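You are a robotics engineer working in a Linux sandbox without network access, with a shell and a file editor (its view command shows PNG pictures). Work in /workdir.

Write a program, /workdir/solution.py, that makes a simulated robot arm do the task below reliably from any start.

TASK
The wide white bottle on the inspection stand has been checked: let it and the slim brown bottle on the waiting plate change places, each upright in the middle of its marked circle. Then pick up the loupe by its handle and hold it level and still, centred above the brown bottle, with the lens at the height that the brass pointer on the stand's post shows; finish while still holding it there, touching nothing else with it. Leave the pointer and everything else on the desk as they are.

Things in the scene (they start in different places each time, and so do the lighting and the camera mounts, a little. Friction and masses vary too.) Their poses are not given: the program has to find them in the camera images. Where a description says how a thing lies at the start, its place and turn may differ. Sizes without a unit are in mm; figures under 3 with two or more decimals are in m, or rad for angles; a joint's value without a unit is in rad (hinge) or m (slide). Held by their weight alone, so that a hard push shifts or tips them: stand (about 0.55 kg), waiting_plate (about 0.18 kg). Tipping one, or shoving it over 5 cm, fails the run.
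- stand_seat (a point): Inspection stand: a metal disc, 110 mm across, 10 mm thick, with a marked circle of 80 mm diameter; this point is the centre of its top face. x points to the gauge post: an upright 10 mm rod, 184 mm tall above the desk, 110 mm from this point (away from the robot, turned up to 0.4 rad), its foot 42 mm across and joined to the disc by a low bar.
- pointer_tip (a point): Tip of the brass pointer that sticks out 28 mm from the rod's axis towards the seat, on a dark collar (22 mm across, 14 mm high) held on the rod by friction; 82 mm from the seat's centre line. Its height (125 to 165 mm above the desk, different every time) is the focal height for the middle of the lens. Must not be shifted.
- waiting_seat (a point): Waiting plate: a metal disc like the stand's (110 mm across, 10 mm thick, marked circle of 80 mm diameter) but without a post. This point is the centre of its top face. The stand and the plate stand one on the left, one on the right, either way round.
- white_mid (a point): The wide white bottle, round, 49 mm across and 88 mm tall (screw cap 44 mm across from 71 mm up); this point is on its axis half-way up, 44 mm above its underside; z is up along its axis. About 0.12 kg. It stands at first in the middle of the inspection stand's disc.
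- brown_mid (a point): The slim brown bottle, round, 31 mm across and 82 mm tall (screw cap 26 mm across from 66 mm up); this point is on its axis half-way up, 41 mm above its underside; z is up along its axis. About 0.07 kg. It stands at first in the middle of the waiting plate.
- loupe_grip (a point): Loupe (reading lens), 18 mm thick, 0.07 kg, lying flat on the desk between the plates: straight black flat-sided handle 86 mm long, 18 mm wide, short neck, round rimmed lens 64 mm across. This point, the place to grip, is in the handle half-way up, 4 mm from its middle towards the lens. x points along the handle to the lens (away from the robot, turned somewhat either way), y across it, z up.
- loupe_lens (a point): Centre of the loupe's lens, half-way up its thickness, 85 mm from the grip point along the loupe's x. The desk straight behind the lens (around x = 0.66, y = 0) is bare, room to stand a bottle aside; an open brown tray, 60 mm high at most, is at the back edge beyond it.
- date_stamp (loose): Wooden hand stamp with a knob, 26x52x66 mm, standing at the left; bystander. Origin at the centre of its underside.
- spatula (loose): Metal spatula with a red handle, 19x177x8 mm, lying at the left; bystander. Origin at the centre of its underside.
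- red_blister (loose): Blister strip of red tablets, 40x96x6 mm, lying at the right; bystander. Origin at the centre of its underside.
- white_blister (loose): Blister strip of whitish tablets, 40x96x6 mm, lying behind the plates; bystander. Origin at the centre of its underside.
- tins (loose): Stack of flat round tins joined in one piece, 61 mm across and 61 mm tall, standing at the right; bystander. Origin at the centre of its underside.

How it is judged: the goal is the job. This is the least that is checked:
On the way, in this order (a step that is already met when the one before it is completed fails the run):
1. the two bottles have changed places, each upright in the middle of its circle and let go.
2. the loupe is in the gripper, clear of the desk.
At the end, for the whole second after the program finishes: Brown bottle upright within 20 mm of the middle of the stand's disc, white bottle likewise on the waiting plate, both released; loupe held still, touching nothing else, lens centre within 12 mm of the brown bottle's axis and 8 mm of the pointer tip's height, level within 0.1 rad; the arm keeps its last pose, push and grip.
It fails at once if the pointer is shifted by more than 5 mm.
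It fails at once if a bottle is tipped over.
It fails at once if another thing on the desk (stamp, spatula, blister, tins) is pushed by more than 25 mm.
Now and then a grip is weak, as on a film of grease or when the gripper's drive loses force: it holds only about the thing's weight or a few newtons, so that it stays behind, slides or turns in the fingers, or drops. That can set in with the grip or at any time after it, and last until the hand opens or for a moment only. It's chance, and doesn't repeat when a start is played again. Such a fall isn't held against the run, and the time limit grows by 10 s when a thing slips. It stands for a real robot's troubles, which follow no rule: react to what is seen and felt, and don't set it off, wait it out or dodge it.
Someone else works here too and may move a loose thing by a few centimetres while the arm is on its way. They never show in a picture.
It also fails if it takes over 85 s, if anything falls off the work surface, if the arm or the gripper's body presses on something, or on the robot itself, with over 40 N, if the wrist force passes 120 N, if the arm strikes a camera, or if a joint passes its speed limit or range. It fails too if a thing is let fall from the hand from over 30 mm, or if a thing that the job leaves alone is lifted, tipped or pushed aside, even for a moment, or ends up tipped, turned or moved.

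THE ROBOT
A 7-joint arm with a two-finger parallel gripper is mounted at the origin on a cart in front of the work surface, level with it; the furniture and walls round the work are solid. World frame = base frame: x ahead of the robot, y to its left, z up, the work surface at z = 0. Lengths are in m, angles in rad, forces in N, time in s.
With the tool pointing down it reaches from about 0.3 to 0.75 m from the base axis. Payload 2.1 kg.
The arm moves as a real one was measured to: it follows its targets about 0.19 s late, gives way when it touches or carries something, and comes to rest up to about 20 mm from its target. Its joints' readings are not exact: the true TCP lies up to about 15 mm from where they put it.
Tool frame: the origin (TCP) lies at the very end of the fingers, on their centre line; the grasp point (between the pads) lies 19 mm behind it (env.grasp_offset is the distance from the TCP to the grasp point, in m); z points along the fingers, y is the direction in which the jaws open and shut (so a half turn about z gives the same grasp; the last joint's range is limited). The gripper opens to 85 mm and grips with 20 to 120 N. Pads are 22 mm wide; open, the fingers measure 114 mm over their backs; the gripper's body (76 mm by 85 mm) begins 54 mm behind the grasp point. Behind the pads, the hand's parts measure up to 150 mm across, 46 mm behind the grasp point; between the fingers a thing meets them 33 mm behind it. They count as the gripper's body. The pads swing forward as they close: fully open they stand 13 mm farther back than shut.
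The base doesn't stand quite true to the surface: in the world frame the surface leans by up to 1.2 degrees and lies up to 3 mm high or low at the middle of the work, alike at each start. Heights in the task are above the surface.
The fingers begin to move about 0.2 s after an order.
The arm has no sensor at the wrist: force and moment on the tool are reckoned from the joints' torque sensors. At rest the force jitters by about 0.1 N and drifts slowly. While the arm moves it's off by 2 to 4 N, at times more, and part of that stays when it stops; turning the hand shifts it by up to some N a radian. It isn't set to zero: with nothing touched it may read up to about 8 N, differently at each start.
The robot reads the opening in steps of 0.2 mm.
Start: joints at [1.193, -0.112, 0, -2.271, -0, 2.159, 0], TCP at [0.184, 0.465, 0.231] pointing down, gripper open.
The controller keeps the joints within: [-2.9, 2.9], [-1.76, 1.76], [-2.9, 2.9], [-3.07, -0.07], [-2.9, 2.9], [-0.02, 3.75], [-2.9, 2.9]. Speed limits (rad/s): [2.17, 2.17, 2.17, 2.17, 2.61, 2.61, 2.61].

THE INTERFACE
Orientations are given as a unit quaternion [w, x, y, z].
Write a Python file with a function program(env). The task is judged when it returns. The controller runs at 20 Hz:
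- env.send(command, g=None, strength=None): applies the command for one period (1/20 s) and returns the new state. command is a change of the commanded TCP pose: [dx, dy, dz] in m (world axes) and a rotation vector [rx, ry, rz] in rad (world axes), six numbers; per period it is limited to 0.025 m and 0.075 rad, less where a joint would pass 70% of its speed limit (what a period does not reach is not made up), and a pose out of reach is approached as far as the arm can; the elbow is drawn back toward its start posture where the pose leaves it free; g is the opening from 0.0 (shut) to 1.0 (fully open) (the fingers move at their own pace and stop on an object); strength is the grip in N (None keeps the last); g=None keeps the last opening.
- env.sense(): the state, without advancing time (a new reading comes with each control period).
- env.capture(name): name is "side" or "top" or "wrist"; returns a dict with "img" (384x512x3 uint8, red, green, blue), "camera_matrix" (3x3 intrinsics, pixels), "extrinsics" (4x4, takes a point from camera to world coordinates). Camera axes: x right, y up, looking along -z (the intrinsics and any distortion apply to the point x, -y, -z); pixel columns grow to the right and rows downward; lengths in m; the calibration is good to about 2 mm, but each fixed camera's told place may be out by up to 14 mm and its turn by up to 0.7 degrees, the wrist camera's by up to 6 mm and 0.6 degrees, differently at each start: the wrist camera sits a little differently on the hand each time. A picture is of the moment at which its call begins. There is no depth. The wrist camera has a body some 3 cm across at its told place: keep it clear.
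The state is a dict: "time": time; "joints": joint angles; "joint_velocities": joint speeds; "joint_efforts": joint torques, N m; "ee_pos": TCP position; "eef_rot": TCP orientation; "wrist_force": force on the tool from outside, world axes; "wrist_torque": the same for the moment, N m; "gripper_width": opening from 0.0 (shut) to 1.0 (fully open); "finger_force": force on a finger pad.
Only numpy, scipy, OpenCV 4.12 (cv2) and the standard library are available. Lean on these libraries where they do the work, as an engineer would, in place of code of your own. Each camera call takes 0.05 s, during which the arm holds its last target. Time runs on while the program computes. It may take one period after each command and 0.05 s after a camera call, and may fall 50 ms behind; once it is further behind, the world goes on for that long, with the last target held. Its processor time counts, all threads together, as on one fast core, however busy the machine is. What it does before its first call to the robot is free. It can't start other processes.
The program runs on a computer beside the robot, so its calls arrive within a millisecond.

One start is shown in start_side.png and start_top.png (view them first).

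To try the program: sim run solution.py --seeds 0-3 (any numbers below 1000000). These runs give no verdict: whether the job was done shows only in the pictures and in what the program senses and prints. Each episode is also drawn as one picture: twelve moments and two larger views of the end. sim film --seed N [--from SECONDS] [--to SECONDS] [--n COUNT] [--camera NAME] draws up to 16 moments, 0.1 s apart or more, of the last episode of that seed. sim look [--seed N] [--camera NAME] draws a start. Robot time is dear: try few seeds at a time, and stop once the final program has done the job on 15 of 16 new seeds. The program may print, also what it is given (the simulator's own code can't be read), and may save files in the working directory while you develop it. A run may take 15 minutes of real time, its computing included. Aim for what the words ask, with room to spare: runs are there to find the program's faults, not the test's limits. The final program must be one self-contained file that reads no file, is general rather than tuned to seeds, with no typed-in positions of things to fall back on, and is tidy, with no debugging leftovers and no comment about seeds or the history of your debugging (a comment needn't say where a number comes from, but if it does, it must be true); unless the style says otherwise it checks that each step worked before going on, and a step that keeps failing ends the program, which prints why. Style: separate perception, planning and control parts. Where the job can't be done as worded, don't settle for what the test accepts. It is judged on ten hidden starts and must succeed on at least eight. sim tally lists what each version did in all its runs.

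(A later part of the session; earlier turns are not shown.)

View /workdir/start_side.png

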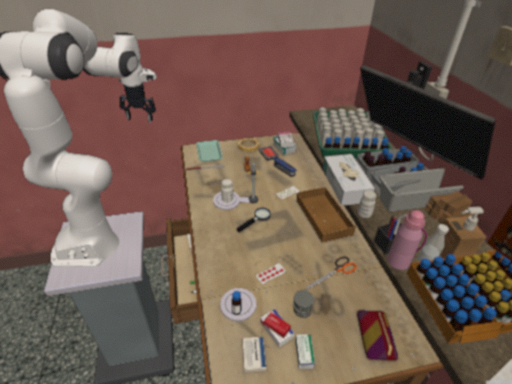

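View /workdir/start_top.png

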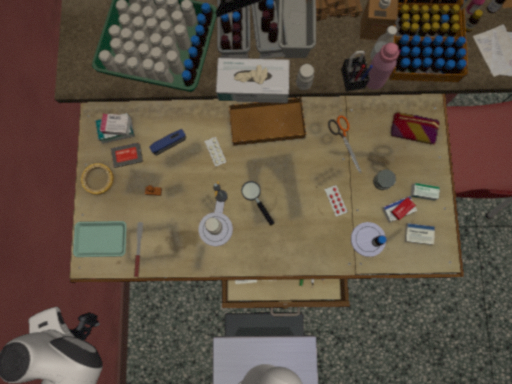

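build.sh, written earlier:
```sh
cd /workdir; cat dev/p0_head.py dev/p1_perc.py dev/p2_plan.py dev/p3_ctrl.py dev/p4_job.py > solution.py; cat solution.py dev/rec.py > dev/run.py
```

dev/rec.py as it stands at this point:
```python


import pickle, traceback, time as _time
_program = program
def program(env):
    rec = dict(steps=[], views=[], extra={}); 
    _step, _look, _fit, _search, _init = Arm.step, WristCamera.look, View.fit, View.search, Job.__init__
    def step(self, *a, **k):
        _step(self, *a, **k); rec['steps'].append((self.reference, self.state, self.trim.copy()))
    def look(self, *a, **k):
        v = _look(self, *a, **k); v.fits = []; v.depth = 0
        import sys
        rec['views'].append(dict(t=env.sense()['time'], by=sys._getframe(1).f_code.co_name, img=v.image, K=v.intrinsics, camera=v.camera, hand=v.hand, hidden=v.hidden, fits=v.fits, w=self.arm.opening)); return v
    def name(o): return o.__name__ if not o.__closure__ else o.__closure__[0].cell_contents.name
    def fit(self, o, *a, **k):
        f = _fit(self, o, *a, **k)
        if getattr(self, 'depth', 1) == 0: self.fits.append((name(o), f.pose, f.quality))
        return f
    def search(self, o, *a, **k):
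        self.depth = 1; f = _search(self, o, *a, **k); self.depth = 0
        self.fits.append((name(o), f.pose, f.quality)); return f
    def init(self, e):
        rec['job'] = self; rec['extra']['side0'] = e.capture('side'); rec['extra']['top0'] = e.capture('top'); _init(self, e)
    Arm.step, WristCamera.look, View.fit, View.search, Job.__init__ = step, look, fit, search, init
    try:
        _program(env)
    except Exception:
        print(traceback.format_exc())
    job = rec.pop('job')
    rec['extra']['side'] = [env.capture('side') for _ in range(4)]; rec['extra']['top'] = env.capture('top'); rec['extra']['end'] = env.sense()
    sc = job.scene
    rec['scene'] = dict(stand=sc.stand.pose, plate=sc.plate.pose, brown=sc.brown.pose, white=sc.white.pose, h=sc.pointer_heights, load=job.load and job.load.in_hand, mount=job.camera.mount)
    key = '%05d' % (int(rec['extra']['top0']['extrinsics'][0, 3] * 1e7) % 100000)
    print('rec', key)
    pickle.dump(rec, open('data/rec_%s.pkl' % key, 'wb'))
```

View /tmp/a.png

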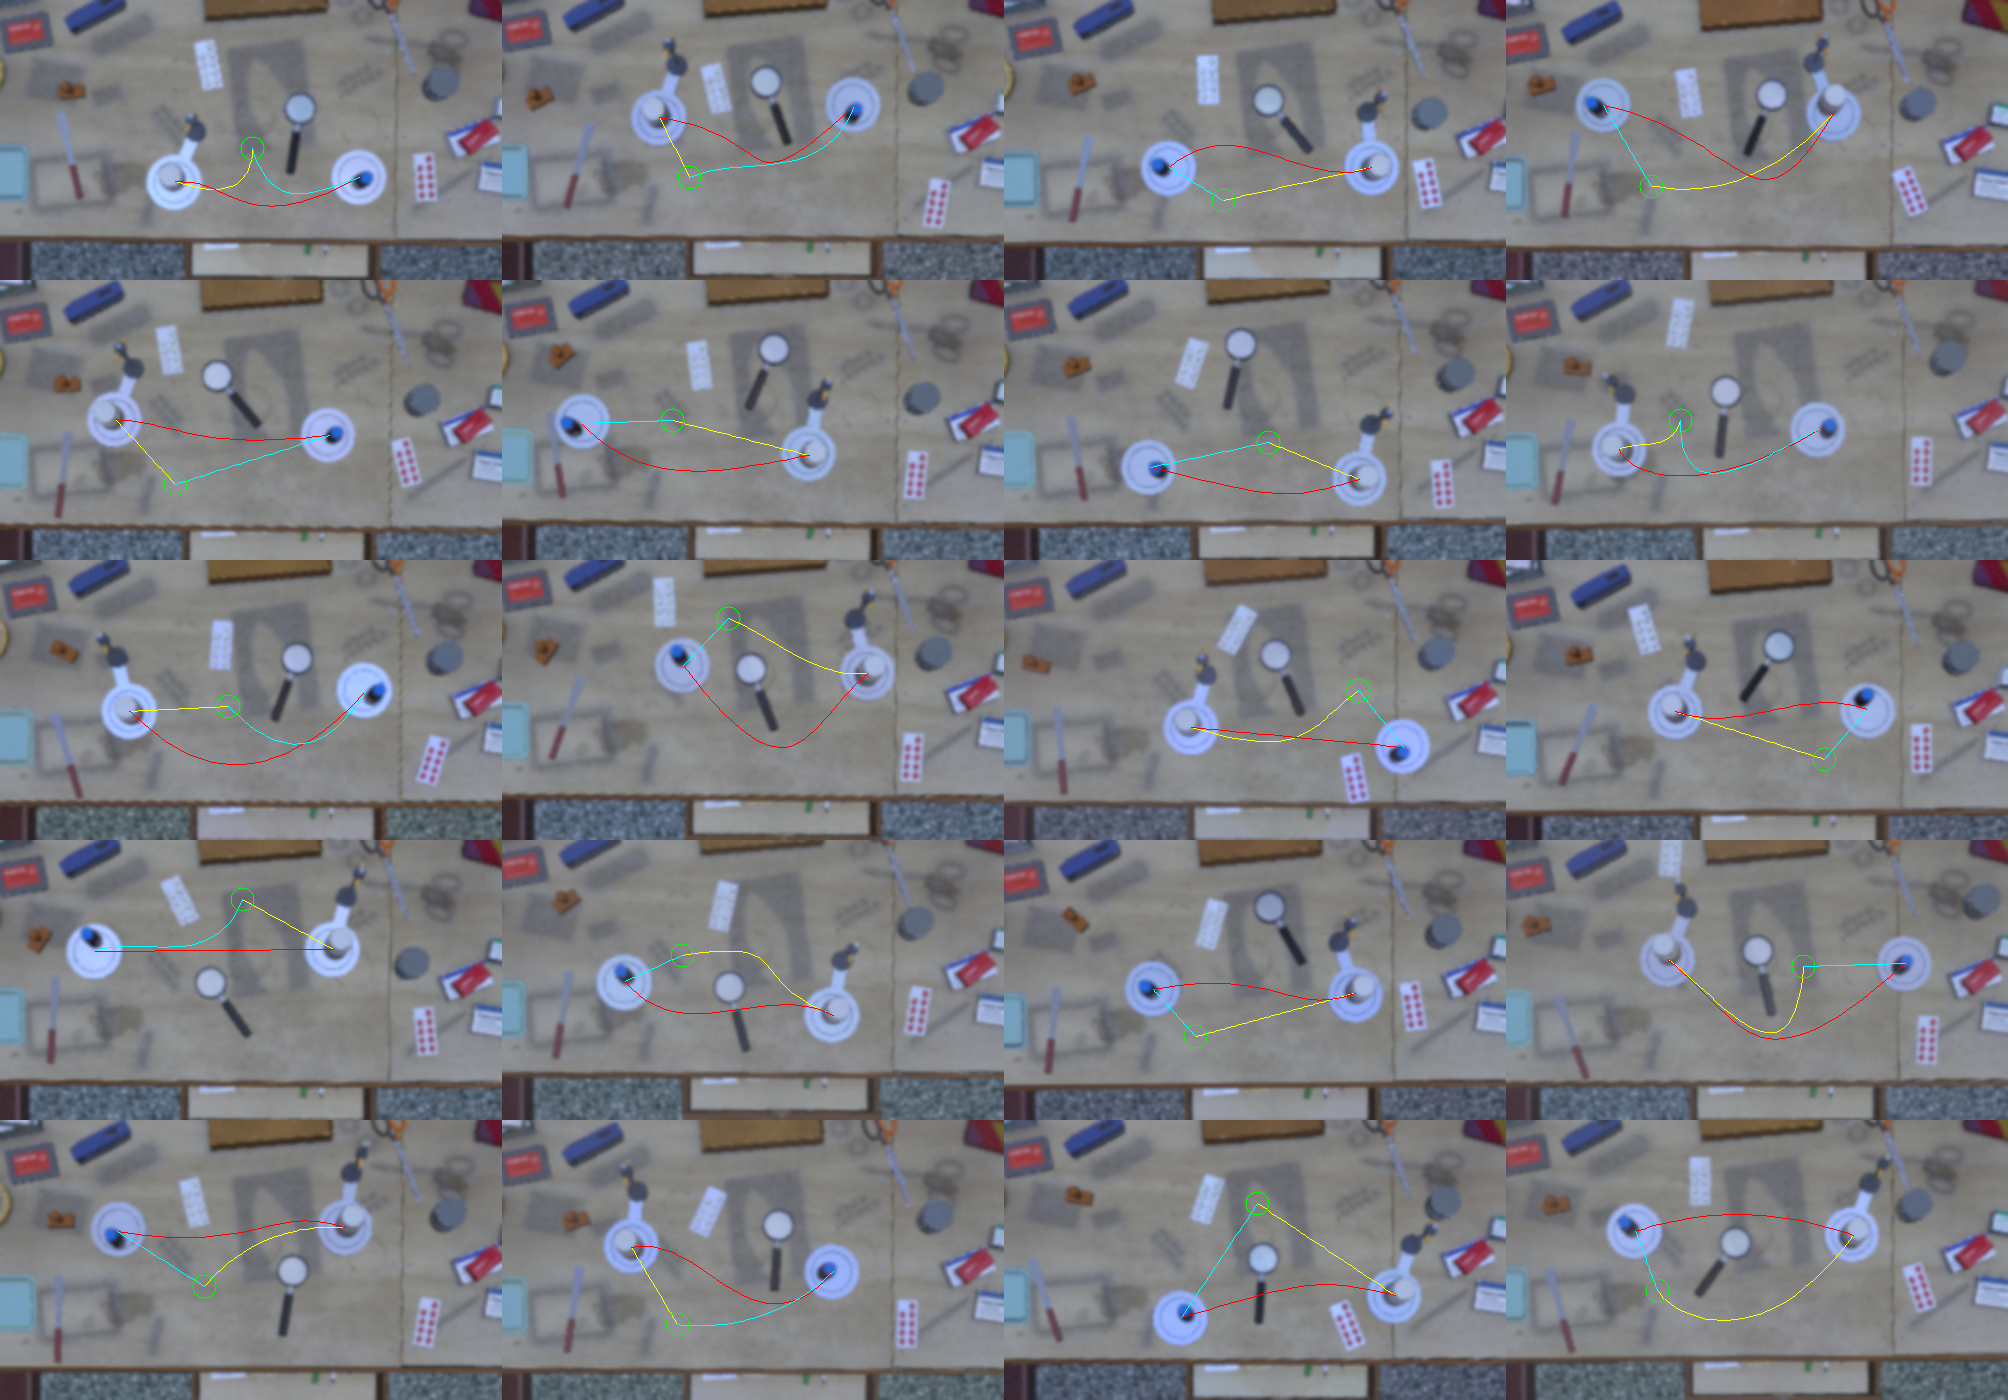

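```bash
cd /workdir; sim run dev/run.py --seeds 0
```

```text
seed 0: stopped at 54.68 s: the program stopped with an error, or used up its computing time (54.68 s, 0.63 s of it while the program computed)
  peaks (forces smoothed over 0.04 s; joint_speed as a share of its limit): {'wrist_N': 8.08, 'joint_speed': 0.4}
  printed:
    Traceback (most recent call last):
      File "/workdir/dev/run.py", line 1126, in program
        pickle.dump(rec, open('data/rec_%s.pkl' % key, 'wb'))
        ~~~~~~~~~~~^^^^^^^^^^^^^^^^^^^^^^^^^^^^^^^^^^^^^^^^^^
    OSError: [Errno 27] File too large
      3.0 s  measuring the waiting plate: the pads are not seen clearly
      5.8 s  the pointer is 147.5 mm above the desk
     16.7 s  the white bottle stands on the parking place, 2.5 mm from the middle
     30.1 s  the brown bottle stands on the stand, 5.5 mm from the middle
     42.1 s  the white bottle stands on the waiting plate, 3.9 mm from the middle
     54.3 s  the lens is 0.5 mm from the bottle's axis, -0.0 mm from the pointer's height, tilted 0.005 rad
    rec 16150
seed 0 drawn, picture: /workdir/pics/film_24_0.png
1 run
```

View /workdir/pics/film_24_0.png

```bash
cd /workdir; ls -la data/rec*; wc -l solution.py; rm data/rec*; python3 - <<'E'
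s=open('dev/rec.py').read()
s=s.replace("img=v.image,","img=cv2.imencode('.jpg',v.image[...,::-1],[1,90])[1],").replace("hidden=v.hidden,","hidden=cv2.imencode('.png',v.hidden)[1],")
open('dev/rec.py','w').write(s)
E
sh dev/build.sh; sim run dev/run.py --seeds 1-3; ls -la data/rec*
```

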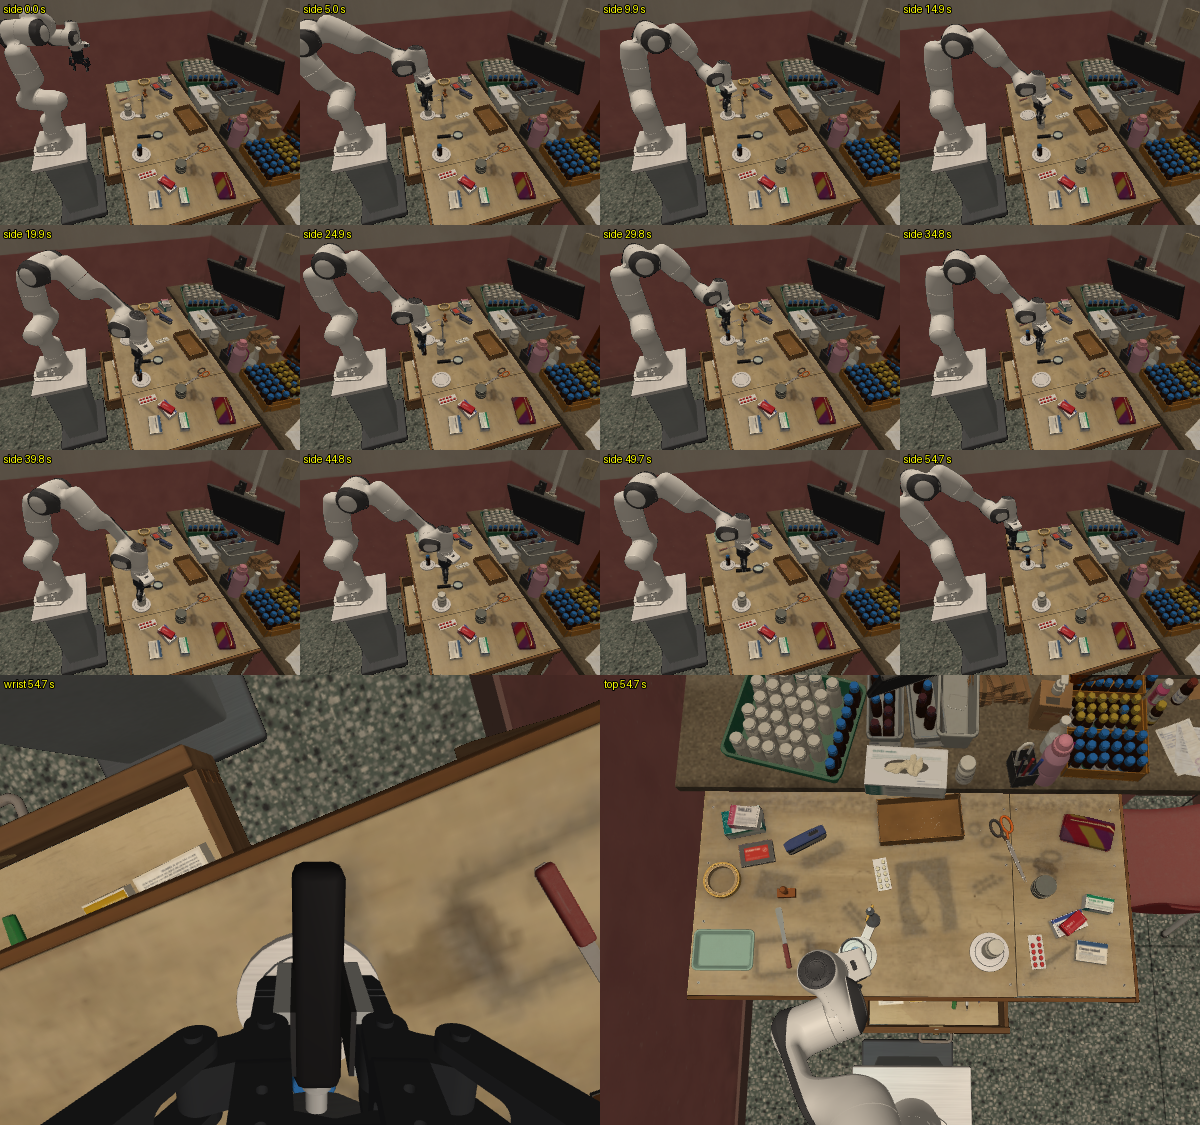

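```text
-rw-r--r-- 1 agent agent 67108864 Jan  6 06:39 data/rec_16150.pkl
1091 solution.py
seed 1: ran (66.38 s, 0.38 s of it while the program computed)
  peaks (forces smoothed over 0.04 s; joint_speed as a share of its limit): {'wrist_N': 6.69, 'joint_speed': 0.68}
  printed:
      4.4 s  the pointer is 142.2 mm above the desk
     12.5 s  moving the white bottle to the parking place: the grip has lost its force
     26.1 s  the white bottle stands on the parking place, 6.3 mm from the middle
     40.3 s  the brown bottle stands on the stand, 4.5 mm from the middle
     46.2 s  moving the white bottle to the waiting plate: it moved as the hand came down
     51.1 s  moving the white bottle to the waiting plate: it moved as the hand came down
     55.1 s  moving the white bottle to the waiting plate: it moved as the hand came down
     59.9 s  moving the white bottle to the waiting plate: it moved as the hand came down
     64.8 s  moving the white bottle to the waiting plate: it moved as the hand came down
    Stopped: moving the white bottle to the waiting plate failed 5 times
    rec 15512
seed 2: ran (20.82 s, 0.23 s of it while the program computed)
  peaks (forces smoothed over 0.04 s; joint_speed as a share of its limit): {'wrist_N': 7.2, 'joint_speed': 0.44}; upsets: ['loupe was moved 19 mm at 11.1 s']
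  printed:
      5.0 s  the pointer is 153.2 mm above the desk
     15.4 s  the white bottle stands on the parking place, 1.7 mm from the middle
     17.6 s  moving the brown bottle to the stand: it is not seen standing upright
     18.0 s  moving the brown bottle to the stand: it is not seen standing upright
     18.4 s  moving the brown bottle to the stand: it is not seen standing upright
     18.8 s  moving the brown bottle to the stand: it is not seen standing upright
     19.2 s  moving the brown bottle to the stand: it is not seen standing upright
    Stopped: moving the brown bottle to the stand failed 5 times
    rec 46482
seed 3: ran (30.02 s, 0.38 s of it while the program computed)
  peaks (forces smoothed over 0.04 s; joint_speed as a share of its limit): {'wrist_N': 11.46, 'joint_speed': 0.38}; upsets: ['loupe was moved 25 mm at 3.1 s']
  printed:
      4.3 s  the pointer is 151.6 mm above the desk
     16.1 s  moving the white bottle to the parking place: it is not seen standing after the release
     19.0 s  moving the white bottle to the parking place: it is no longer where it was
     21.8 s  moving the white bottle to the parking place: it is no longer where it was
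     25.6 s  moving the white bottle to the parking place: it moved as the hand came down
     28.4 s  moving the white bottle to the parking place: it is no longer where it was
    Stopped: moving the white bottle to the parking place failed 5 times
    rec 90012
seed 1 drawn, picture: /workdir/pics/film_27_1.png
seed 2 drawn, picture: /workdir/pics/film_27_2.png
seed 3 drawn, picture: /workdir/pics/film_27_3.png
3 run
-rw-r--r-- 1 agent agent 11667184 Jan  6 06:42 data/rec_15512.pkl
-rw-r--r-- 1 agent agent  6117597 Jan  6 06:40 data/rec_46482.pkl
-rw-r--r-- 1 agent agent  6838566 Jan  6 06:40 data/rec_90012.pkl
```

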